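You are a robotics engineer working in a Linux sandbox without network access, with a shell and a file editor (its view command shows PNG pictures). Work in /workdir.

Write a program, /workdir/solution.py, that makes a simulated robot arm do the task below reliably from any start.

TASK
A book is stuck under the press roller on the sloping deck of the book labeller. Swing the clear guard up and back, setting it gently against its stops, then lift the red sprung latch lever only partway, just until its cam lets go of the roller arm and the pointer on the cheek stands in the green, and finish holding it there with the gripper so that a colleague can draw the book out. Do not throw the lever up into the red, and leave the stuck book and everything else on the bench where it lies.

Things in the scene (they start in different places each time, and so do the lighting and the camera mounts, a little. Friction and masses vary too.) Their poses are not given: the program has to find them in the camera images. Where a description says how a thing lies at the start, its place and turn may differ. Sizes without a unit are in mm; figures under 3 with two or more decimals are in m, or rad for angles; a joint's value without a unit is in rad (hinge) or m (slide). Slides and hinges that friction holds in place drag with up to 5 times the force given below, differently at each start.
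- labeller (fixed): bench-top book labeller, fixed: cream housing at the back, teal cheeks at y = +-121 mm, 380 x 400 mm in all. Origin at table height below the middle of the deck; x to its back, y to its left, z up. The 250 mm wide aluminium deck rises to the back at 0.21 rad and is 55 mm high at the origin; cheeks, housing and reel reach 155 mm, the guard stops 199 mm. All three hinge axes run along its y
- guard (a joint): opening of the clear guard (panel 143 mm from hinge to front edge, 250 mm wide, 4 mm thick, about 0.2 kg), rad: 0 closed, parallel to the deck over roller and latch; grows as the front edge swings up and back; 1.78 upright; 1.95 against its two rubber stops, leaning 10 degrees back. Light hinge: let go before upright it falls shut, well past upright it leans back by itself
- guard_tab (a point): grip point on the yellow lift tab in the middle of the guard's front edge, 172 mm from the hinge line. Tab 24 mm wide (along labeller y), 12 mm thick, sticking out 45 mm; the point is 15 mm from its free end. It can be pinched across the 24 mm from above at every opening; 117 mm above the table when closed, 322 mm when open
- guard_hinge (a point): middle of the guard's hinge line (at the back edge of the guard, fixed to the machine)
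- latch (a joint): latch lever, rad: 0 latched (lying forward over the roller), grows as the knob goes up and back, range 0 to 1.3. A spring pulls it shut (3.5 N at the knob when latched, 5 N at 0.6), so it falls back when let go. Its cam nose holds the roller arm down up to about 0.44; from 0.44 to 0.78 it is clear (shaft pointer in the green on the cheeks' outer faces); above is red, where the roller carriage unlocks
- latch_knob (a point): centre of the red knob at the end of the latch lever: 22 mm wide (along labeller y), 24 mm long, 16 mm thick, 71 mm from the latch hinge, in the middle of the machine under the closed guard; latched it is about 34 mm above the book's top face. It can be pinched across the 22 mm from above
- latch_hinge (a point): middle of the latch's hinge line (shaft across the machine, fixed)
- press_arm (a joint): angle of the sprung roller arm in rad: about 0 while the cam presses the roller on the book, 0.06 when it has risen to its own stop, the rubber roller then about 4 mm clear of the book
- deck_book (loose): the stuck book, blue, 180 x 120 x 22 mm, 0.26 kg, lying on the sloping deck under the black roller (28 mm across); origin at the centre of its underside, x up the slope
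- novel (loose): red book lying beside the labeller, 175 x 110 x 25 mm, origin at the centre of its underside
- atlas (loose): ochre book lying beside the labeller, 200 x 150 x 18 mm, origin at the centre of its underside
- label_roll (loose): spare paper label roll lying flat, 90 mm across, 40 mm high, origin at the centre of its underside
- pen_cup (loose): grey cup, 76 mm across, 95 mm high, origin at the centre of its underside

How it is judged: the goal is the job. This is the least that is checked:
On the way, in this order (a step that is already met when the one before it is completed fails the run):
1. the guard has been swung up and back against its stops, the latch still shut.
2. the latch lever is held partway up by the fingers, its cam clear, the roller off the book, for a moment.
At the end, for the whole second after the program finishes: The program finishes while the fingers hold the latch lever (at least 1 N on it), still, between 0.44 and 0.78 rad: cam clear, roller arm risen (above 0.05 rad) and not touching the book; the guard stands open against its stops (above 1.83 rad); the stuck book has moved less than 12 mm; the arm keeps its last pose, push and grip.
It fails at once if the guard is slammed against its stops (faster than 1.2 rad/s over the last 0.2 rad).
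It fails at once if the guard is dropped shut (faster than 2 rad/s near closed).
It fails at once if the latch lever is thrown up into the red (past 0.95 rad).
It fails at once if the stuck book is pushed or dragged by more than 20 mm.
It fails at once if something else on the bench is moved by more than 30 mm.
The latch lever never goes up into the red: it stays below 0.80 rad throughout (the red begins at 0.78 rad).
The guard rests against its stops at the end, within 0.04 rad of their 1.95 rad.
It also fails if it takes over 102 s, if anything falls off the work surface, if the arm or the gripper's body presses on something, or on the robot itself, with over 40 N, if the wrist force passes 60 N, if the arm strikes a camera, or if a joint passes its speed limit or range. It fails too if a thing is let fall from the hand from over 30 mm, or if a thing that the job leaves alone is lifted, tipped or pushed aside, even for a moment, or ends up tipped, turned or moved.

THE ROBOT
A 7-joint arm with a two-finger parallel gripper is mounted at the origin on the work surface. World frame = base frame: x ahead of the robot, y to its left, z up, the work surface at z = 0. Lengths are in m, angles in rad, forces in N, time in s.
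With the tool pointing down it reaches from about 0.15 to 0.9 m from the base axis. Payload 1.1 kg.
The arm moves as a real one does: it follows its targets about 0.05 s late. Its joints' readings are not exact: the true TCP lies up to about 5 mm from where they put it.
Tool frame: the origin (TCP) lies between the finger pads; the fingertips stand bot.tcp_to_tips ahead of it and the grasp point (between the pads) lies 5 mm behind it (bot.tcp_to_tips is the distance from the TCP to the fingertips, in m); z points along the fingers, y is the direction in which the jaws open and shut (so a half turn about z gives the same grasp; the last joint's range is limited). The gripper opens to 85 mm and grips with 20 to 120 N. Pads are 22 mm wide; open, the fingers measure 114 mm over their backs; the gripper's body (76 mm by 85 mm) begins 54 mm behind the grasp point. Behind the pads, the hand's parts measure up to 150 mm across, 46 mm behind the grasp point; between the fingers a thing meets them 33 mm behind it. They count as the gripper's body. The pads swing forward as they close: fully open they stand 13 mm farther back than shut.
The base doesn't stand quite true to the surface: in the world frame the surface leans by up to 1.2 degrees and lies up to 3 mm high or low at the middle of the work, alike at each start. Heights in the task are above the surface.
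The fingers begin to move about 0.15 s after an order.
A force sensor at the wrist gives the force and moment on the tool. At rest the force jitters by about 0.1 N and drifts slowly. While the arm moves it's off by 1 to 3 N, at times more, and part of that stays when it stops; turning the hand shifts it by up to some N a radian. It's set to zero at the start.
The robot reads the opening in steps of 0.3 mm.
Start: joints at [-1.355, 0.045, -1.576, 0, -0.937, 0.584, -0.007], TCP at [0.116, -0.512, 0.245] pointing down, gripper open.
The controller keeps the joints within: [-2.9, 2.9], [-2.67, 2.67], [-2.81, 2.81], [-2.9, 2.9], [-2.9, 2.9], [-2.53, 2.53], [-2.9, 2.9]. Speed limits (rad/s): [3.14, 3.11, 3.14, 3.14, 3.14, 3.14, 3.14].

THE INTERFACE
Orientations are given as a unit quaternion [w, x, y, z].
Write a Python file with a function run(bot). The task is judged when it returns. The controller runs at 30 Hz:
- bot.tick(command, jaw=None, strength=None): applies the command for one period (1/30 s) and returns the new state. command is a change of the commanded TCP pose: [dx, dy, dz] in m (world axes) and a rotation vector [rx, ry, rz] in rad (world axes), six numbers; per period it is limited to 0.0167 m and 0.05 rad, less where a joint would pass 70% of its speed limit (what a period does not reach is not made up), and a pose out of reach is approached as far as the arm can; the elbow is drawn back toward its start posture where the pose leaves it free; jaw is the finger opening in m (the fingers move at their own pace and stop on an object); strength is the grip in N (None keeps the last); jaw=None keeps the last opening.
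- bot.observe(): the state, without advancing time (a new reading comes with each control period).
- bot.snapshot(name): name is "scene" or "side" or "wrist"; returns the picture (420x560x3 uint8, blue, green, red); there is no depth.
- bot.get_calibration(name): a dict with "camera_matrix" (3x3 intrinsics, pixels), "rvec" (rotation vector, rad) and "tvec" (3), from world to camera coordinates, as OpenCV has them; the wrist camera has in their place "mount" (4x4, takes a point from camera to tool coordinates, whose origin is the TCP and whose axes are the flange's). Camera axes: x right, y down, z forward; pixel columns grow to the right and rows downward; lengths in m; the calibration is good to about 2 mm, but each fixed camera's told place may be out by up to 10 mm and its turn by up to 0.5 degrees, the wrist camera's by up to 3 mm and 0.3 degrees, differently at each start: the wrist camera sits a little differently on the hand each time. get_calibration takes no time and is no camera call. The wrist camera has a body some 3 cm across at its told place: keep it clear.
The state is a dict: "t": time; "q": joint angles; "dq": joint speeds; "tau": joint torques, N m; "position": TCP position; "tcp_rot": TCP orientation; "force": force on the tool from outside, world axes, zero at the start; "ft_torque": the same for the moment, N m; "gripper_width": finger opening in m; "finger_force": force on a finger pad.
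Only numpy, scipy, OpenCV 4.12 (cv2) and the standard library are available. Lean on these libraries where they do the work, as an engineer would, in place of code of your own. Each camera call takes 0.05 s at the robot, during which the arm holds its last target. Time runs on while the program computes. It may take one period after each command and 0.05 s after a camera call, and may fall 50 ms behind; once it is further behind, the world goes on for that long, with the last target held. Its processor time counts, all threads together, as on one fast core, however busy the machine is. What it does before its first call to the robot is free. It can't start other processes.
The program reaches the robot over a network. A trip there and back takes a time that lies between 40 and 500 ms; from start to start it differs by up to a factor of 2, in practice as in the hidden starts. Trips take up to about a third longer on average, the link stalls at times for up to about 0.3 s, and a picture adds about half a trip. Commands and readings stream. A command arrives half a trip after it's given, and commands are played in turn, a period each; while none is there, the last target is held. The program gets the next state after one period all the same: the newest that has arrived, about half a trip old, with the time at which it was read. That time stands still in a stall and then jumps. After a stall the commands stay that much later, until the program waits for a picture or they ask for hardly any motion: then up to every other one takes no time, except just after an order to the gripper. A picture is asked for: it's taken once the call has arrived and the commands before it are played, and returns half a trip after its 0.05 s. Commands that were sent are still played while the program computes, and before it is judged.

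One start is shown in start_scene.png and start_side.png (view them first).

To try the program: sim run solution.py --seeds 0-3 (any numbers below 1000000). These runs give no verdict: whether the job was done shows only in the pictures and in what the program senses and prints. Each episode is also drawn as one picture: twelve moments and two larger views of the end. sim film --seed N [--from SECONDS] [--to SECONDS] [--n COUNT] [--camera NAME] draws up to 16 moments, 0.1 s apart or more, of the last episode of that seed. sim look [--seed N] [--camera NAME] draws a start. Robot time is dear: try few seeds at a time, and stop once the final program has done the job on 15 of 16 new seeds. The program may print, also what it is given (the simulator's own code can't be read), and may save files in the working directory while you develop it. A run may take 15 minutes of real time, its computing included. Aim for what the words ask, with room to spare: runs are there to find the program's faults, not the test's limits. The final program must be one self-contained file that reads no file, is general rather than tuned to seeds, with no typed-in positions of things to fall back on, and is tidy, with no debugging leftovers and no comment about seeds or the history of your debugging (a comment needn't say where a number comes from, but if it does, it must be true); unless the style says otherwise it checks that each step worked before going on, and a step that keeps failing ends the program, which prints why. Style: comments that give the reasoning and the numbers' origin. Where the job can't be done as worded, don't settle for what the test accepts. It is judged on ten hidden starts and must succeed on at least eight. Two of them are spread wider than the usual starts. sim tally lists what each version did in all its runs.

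View /workdir/start_scene.png

View /workdir/start_side.png

```bash
cd /workdir; ls -la; sim --help; sim run --help; sim look --help; sim film --help; nproc; python3 -c "import cv2, scipy; print(cv2.__version__, scipy.__version__)"
```

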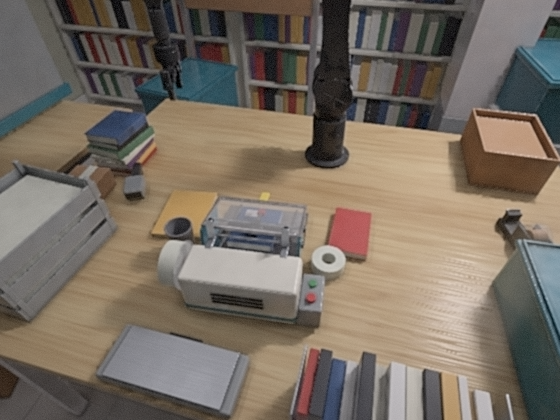

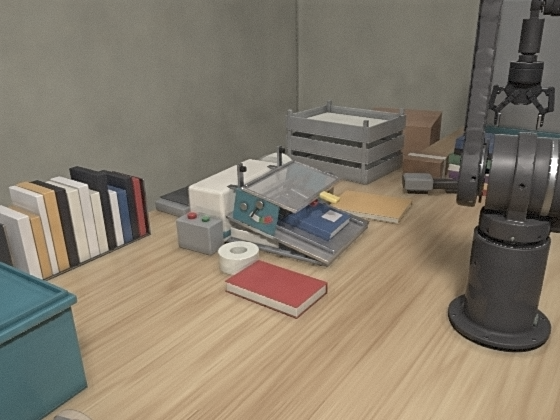

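```text
total 696
drwxr-xr-x  3 agent agent   4096 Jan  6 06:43 .
drwxr-xr-x 23 root  root    4096 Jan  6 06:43 ..
drwxr-xr-x  2 agent agent   4096 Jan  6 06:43 pics
-rw-r--r--  1 agent agent 354196 Jan  1  1970 start_scene.png
-rw-r--r--  1 agent agent 341926 Jan  1  1970 start_side.png
usage: sim [-h] {run,look,film,tally} ...

positional arguments:
  {run,look,film,tally}

options:
  -h, --help            show this help message and exit
usage: sim run [-h] [--seeds SEEDS] [--film] program

positional arguments:
  program

options:
  -h, --help     show this help message and exit
  --seeds SEEDS
  --film
usage: sim look [-h] [--seed SEED] [--camera CAMERA]

options:
  -h, --help       show this help message and exit
  --seed SEED
  --camera CAMERA
usage: sim film [-h] [--seed SEED] [--from START] [--to STOP] [--n N]
                [--camera CAMERA]

options:
  -h, --help       show this help message and exit
  --seed SEED
  --from START
  --to STOP
  --n N
  --camera CAMERA
4
4.12.0 1.16.1
```

```bash
cd /workdir; for s in 0 1 2 3 4 5; do sim look --seed $s; done; sim look --seed 0 --camera wrist; ls pics
```

```text
picture: /workdir/pics/look_1.png
picture: /workdir/pics/look_2.png
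picture: /workdir/pics/look_3.png
picture: /workdir/pics/look_4.png
picture: /workdir/pics/look_5.png
picture: /workdir/pics/look_6.png
picture: /workdir/pics/look_7.png
look_1.png
look_2.png
look_3.png
look_4.png
look_5.png
look_6.png
look_7.png
```

```bash
cd /workdir; python3 -c "
import cv2,numpy as np
im=[cv2.imread(f'pics/look_{i}.png') for i in range(1,8)]
print([i.shape for i in im])
cv2.imwrite('m.png',np.vstack([np.hstack(im[0:3]),np.hstack(im[3:6])]))"
```

View /workdir/m.png

View /workdir/pics/look_7.png

```text
[(420, 560, 3), (420, 560, 3), (420, 560, 3), (420, 560, 3), (420, 560, 3), (420, 560, 3), (420, 560, 3)]
```

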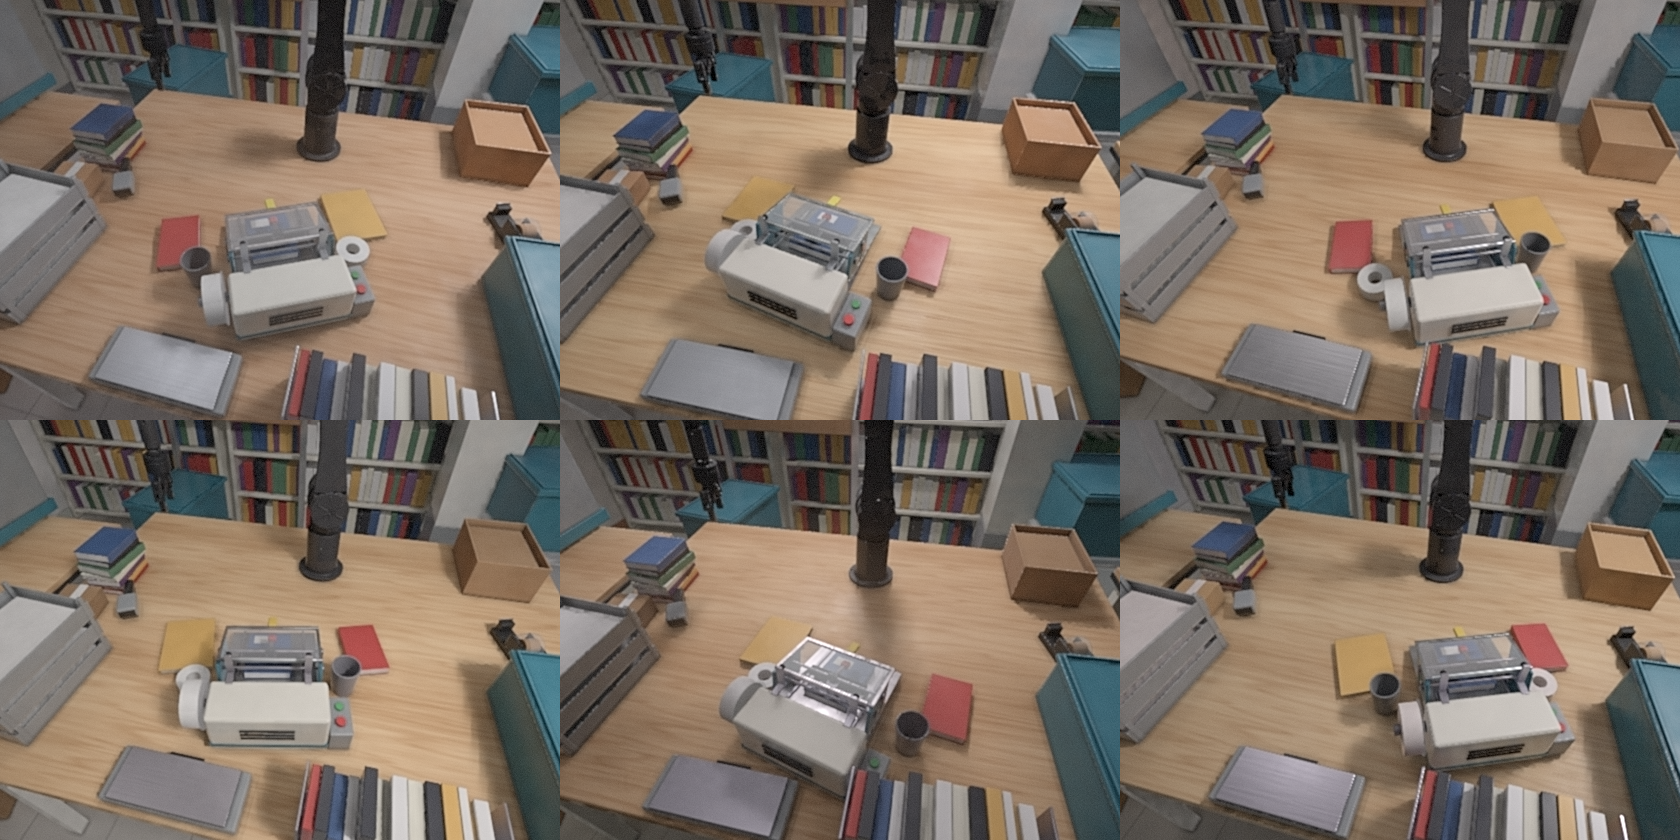

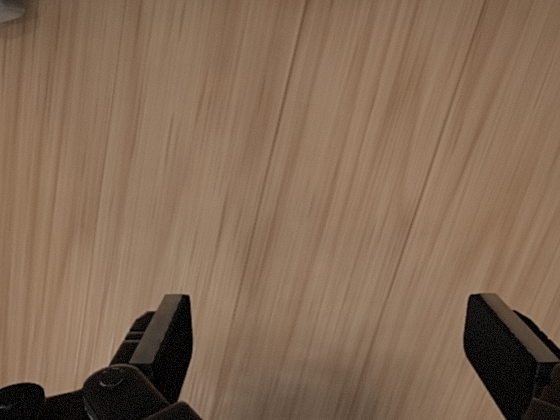

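```bash
cd /workdir; mkdir -p dev; cat > dev/p0.py <<'E'
import numpy as np, cv2, pickle
def run(bot):
    np.set_printoptions(precision=4,suppress=True)
    s=bot.observe(); print(s); print(bot.tcp_to_tips, [a for a in dir(bot) if not a.startswith('_')])
    for n in ['scene','side','wrist']:
        c=bot.get_calibration(n); print(n,c)
        if 'rvec' in c:
            R=cv2.Rodrigues(np.array(c['rvec']))[0]; print('pos',-R.T@np.array(c['tvec']).ravel(), 'fwd',R[2])
E
sim run dev/p0.py --seeds 0
```

```text
seed 0: ran (1.3 s)
  peaks (forces smoothed over 0.04 s; joint_speed as a share of its limit): {'wrist_N': 0.05, 'joint_speed': 0.0}
  printed:
    {'t': 0.0, 'q': array([-1.3555,  0.0452, -1.5765,  0.0001, -0.9369,  0.5844, -0.0075]), 'dq': array([-0.0031, -0.0013, -0.0029, -0.0004,  0.0019,  0.0054,  0.0006]), 'tau': array([ -0.3156, -22.8361,  21.4503,  -0.7569,   1.5799,  -0.0185,
             0.0048]), 'position': array([ 0.1159, -0.5116,  0.2446]), 'tcp_rot': array([-0.0005,  0.7813, -0.6241, -0.0005]), 'force': array([0., 0., 0.]), 'ft_torque': array([-0.0029, -0.0019, -0.0043]), 'finger_force': 0.0, 'gripper_width': 0.08526}
    0.014 ['PlanningError', 'get_calibration', 'observe', 'snapshot', 'tcp_to_tips', 'tick']
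    scene {'camera_matrix': array([[339.1818,   0.    , 284.129 ],
           [  0.    , 339.1818, 215.0467],
           [  0.    ,   0.    ,   1.    ]]), 'rvec': array([ 1.5818,  2.012 , -0.7723]), 'tvec': array([ 0.1257, -0.2478,  1.3043])}
    pos [1.0704 0.1105 0.7878] fwd [-0.6632 -0.1444 -0.7344]
    side {'camera_matrix': array([[503.6576,   0.    , 284.3982],
           [  0.    , 503.6576, 214.5218],
           [  0.    ,   0.    ,   1.    ]]), 'rvec': array([ 0.7156, -2.2364,  1.5266]), 'tvec': array([0.3646, 0.2065, 0.9064])}
    pos [-0.1456  0.8387  0.5221] fwd [ 0.5375 -0.76   -0.3653]
    wrist {'camera_matrix': array([[462.6362,   0.    , 285.5813],
           [  0.    , 462.6362, 207.4607],
           [  0.    ,   0.    ,   1.    ]]), 'mount': array([[-0.0008, -0.9567, -0.2911,  0.074 ],
           [ 1.    , -0.0006, -0.0007, -0.0124],
           [ 0.0005, -0.2911,  0.9567, -0.1279],
           [ 0.    ,  0.    ,  0.    ,  1.    ]])}
1 run
```

```bash
cd /workdir; cat > dev/p1.py <<'E'
import numpy as np, cv2, pickle, time
from scipy.spatial.transform import Rotation as Rot
def rot(s): return Rot.from_quat(s['tcp_rot'],scalar_first=True)
def down(yaw,tilt=0): return Rot.from_euler('z',yaw)*Rot.from_euler('y',-tilt)*Rot.from_euler('x',np.pi)
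def run(bot):
    np.set_printoptions(precision=4,suppress=True)
    s=bot.observe(); P=[s['position'].copy(),rot(s)]
    def move(p,R):
        d=np.array(p)-P[0]; r=(R*P[1].inv()).as_rotvec()
        n=int(max(np.linalg.norm(d)/.3,np.linalg.norm(r)/.8,.5)*30*1.5)
        u=np.linspace(0,1,n+1); u=u*u*(3-2*u)
        for k in np.diff(u): bot.tick(np.r_[d*k,r*k])
        P[0]=np.array(p,float);P[1]=R
        for i in range(20): s=bot.tick(np.zeros(6))
        print(s['t'],s['position']-p,(rot(s)*R.inv()).as_rotvec(),s['q'],s['force'])
    D={'cal':{n:bot.get_calibration(n) for n in ['scene','side','wrist']},'v':[]}
    D['scene']=bot.snapshot('scene');D['side']=bot.snapshot('side')
    c=D['cal']['scene'];R=cv2.Rodrigues(c['rvec'])[0];o=-R.T@c['tvec'];d=R.T@np.linalg.solve(c['camera_matrix'],[270,204,1]);tab=o+d*(.12-o[2])/d[2]
    print('tab',tab)
    move([.2,-.45,.40],P[1])
    for off,yaw,tilt in [((.10,0,.42),0,0),((.10,0,.30),0,0),((.02,0,.24),0,0),((-.08,0,.27),0,.6),((.08,.17,.30),0,0),((.08,-.17,.30),0,0),((.2,0,.32),0,0)]:
        move([tab[0]+off[0],tab[1]+off[1],off[2]],down(yaw,tilt))
        t0=bot.observe()['t'];im=bot.snapshot('wrist');s=bot.tick(np.zeros(6));print('snap',s['t']-t0)
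        D['v'].append((im,s))
    pickle.dump(D,open('dev/p1.pkl','wb'))
E
sim run dev/p1.py --seeds 0; python3 -c "
import pickle,cv2,numpy as np
D=pickle.load(open('dev/p1.pkl','rb'));im=[v[0] for v in D['v']]+[D['scene'],D['side']]
cv2.imwrite('m.png',np.vstack([np.hstack(im[i:i+3]) for i in (0,3,6)]))"
```

View /workdir/m.png

```text
seed 0: ran (22.13 s)
  peaks (forces smoothed over 0.04 s; joint_speed as a share of its limit): {'wrist_N': 1.65, 'joint_speed': 0.45}
  printed:
    tab [ 0.4365 -0.0681  0.12  ]
    2.575 [ 0.0011 -0.0003  0.0027] [-0.0048 -0.0018  0.0019] [-1.1588 -0.0519 -1.3481  0.0001 -1.0475  0.7941  0.1874] [-0.0993  0.0203 -0.2436]
    5.775 [ 0.     -0.0002  0.0005] [-0.     -0.0008  0.0005] [-0.1339  0.0649 -1.2034  0.0001 -1.0087  0.8639 -0.1344] [-0.9553 -0.5589  0.1651]
    snap 0.5916999999999994
    7.7417 [-0.0004 -0.0001  0.001 ] [-0.0001 -0.0014  0.0004] [-0.1339  0.0588 -1.4497  0.0001 -0.9549  0.6768 -0.1343] [-0.8434 -0.1608  0.0824]
    snap 0.6082999999999998
    9.7333 [ 0.0001 -0.0005  0.0003] [-0.0001 -0.0009 -0.0002] [-0.1577 -0.1036 -1.7244  0.0001 -0.9808  0.5391 -0.1575] [-0.9565 -0.408  -0.0912]
    snap 0.5749999999999993
    12.075 [-0.0005 -0.0009  0.0004] [-0.0015 -0.0016 -0.0011] [-0.5367 -0.9163 -2.2743  0.3067 -1.0532  0.2105 -0.5511] [-0.6359 -0.2051 -0.6124]
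    snap 0.6583000000000006
    14.5583 [0.0011 0.0001 0.0013] [ 0.0004 -0.0028  0.0009] [ 0.1873  0.0328 -1.471  -0.0001 -0.9876  0.6473  0.1863] [-0.952  -0.6892  0.2161]
    snap 0.6084000000000014
    17.5417 [-0.0005 -0.001   0.0005] [-0.0004 -0.0007 -0.0009] [-0.4408  0.1277 -1.3787 -0.0001 -0.9429  0.6916 -0.4399] [-0.8918 -0.5281  0.1491]
    snap 0.625
    19.8667 [0.0007 0.0009 0.0006] [ 0.0003 -0.0013  0.0018] [-0.1116  0.2927 -1.1578  0.0004 -0.8908  0.7989 -0.1133] [-1.0958 -0.7519  0.063 ]
    snap 0.6415999999999968
seed 0 drawn, picture: /workdir/pics/film_2_0.png
1 run
```

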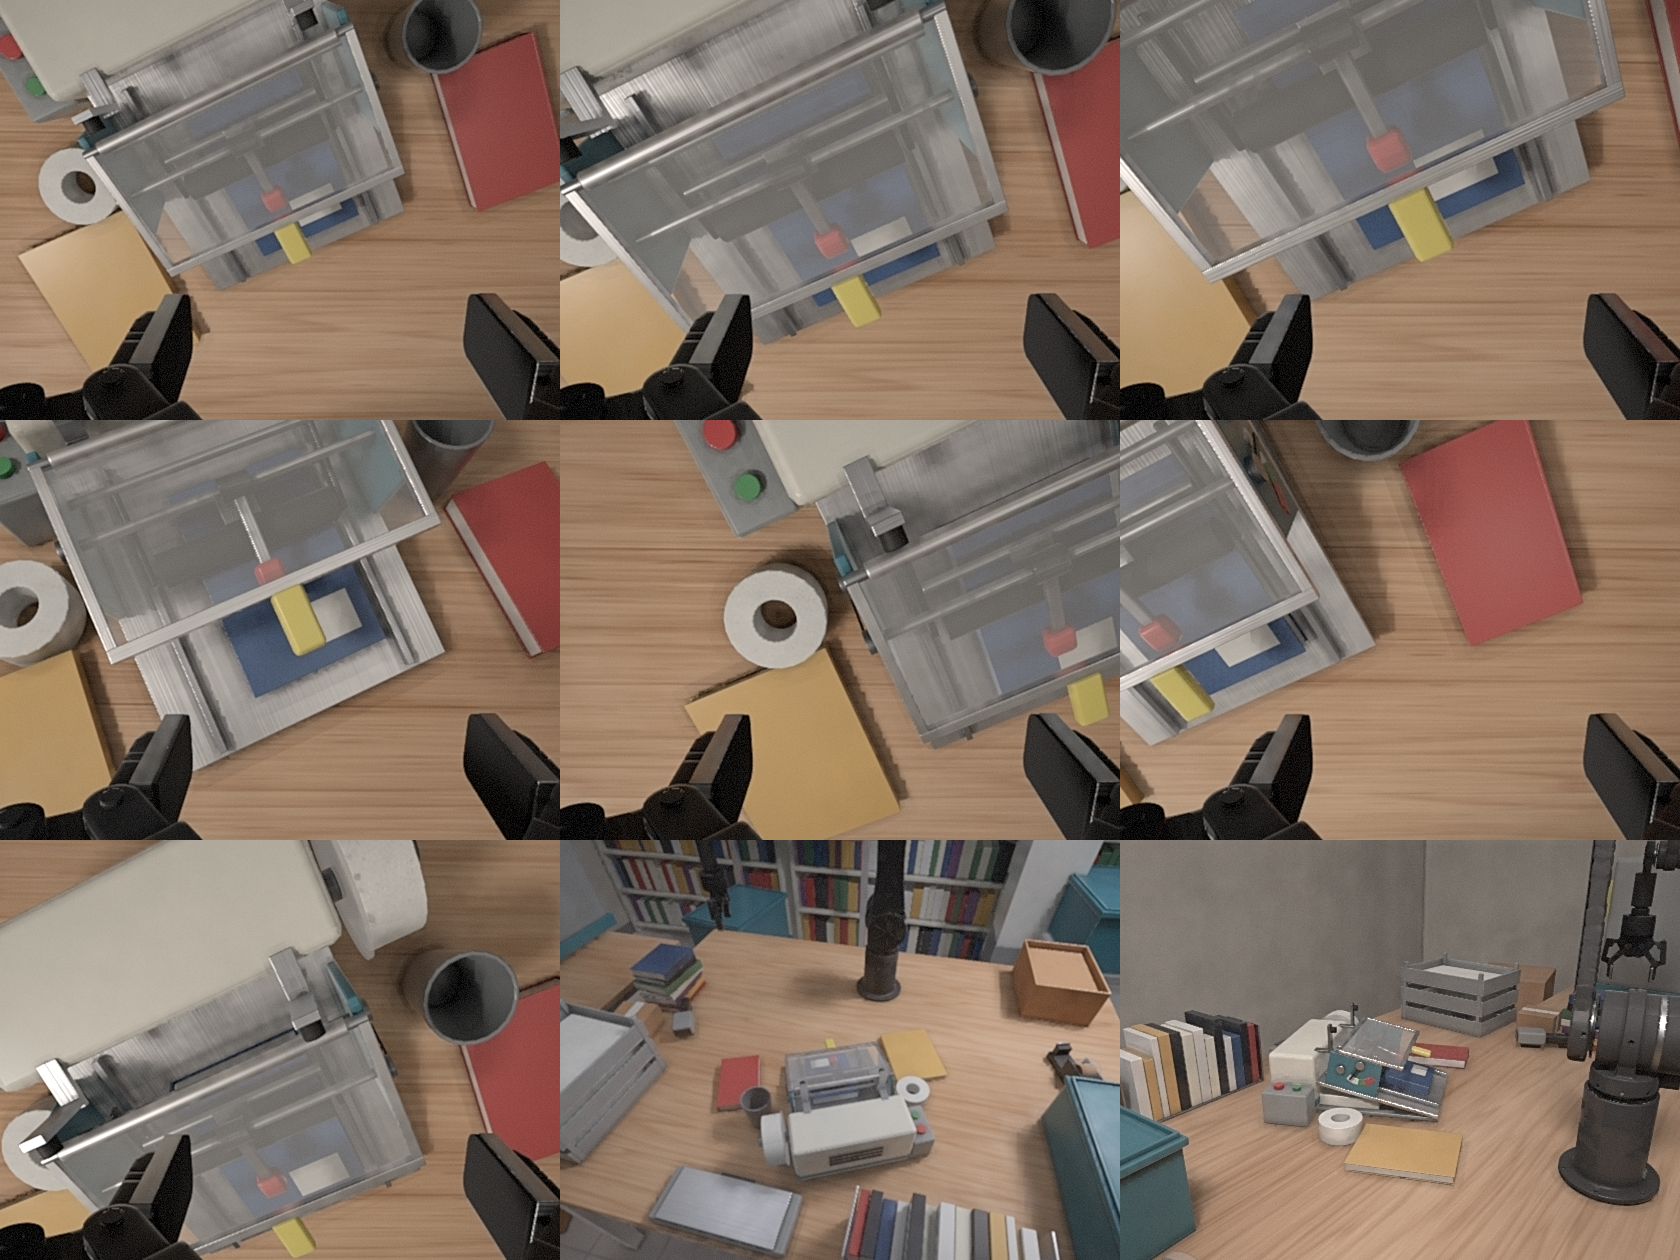

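```bash
cd /workdir; python3 -c "
import pickle,cv2,numpy as np
D=pickle.load(open('dev/p1.pkl','rb'));im=[v[0] for v in D['v']]
up=lambda i:cv2.resize(i,None,fx=2,fy=2,interpolation=cv2.INTER_CUBIC)
cv2.imwrite('m.png',np.vstack([np.hstack([up(im[0]),up(im[3])]),np.hstack([up(im[4]),up(im[6])])]))
cv2.imwrite('m2.png',cv2.resize(D['side'][140:320,120:380],None,fx=5,fy=5,interpolation=cv2.INTER_CUBIC))"
```

View /workdir/m.png

View /workdir/m2.png

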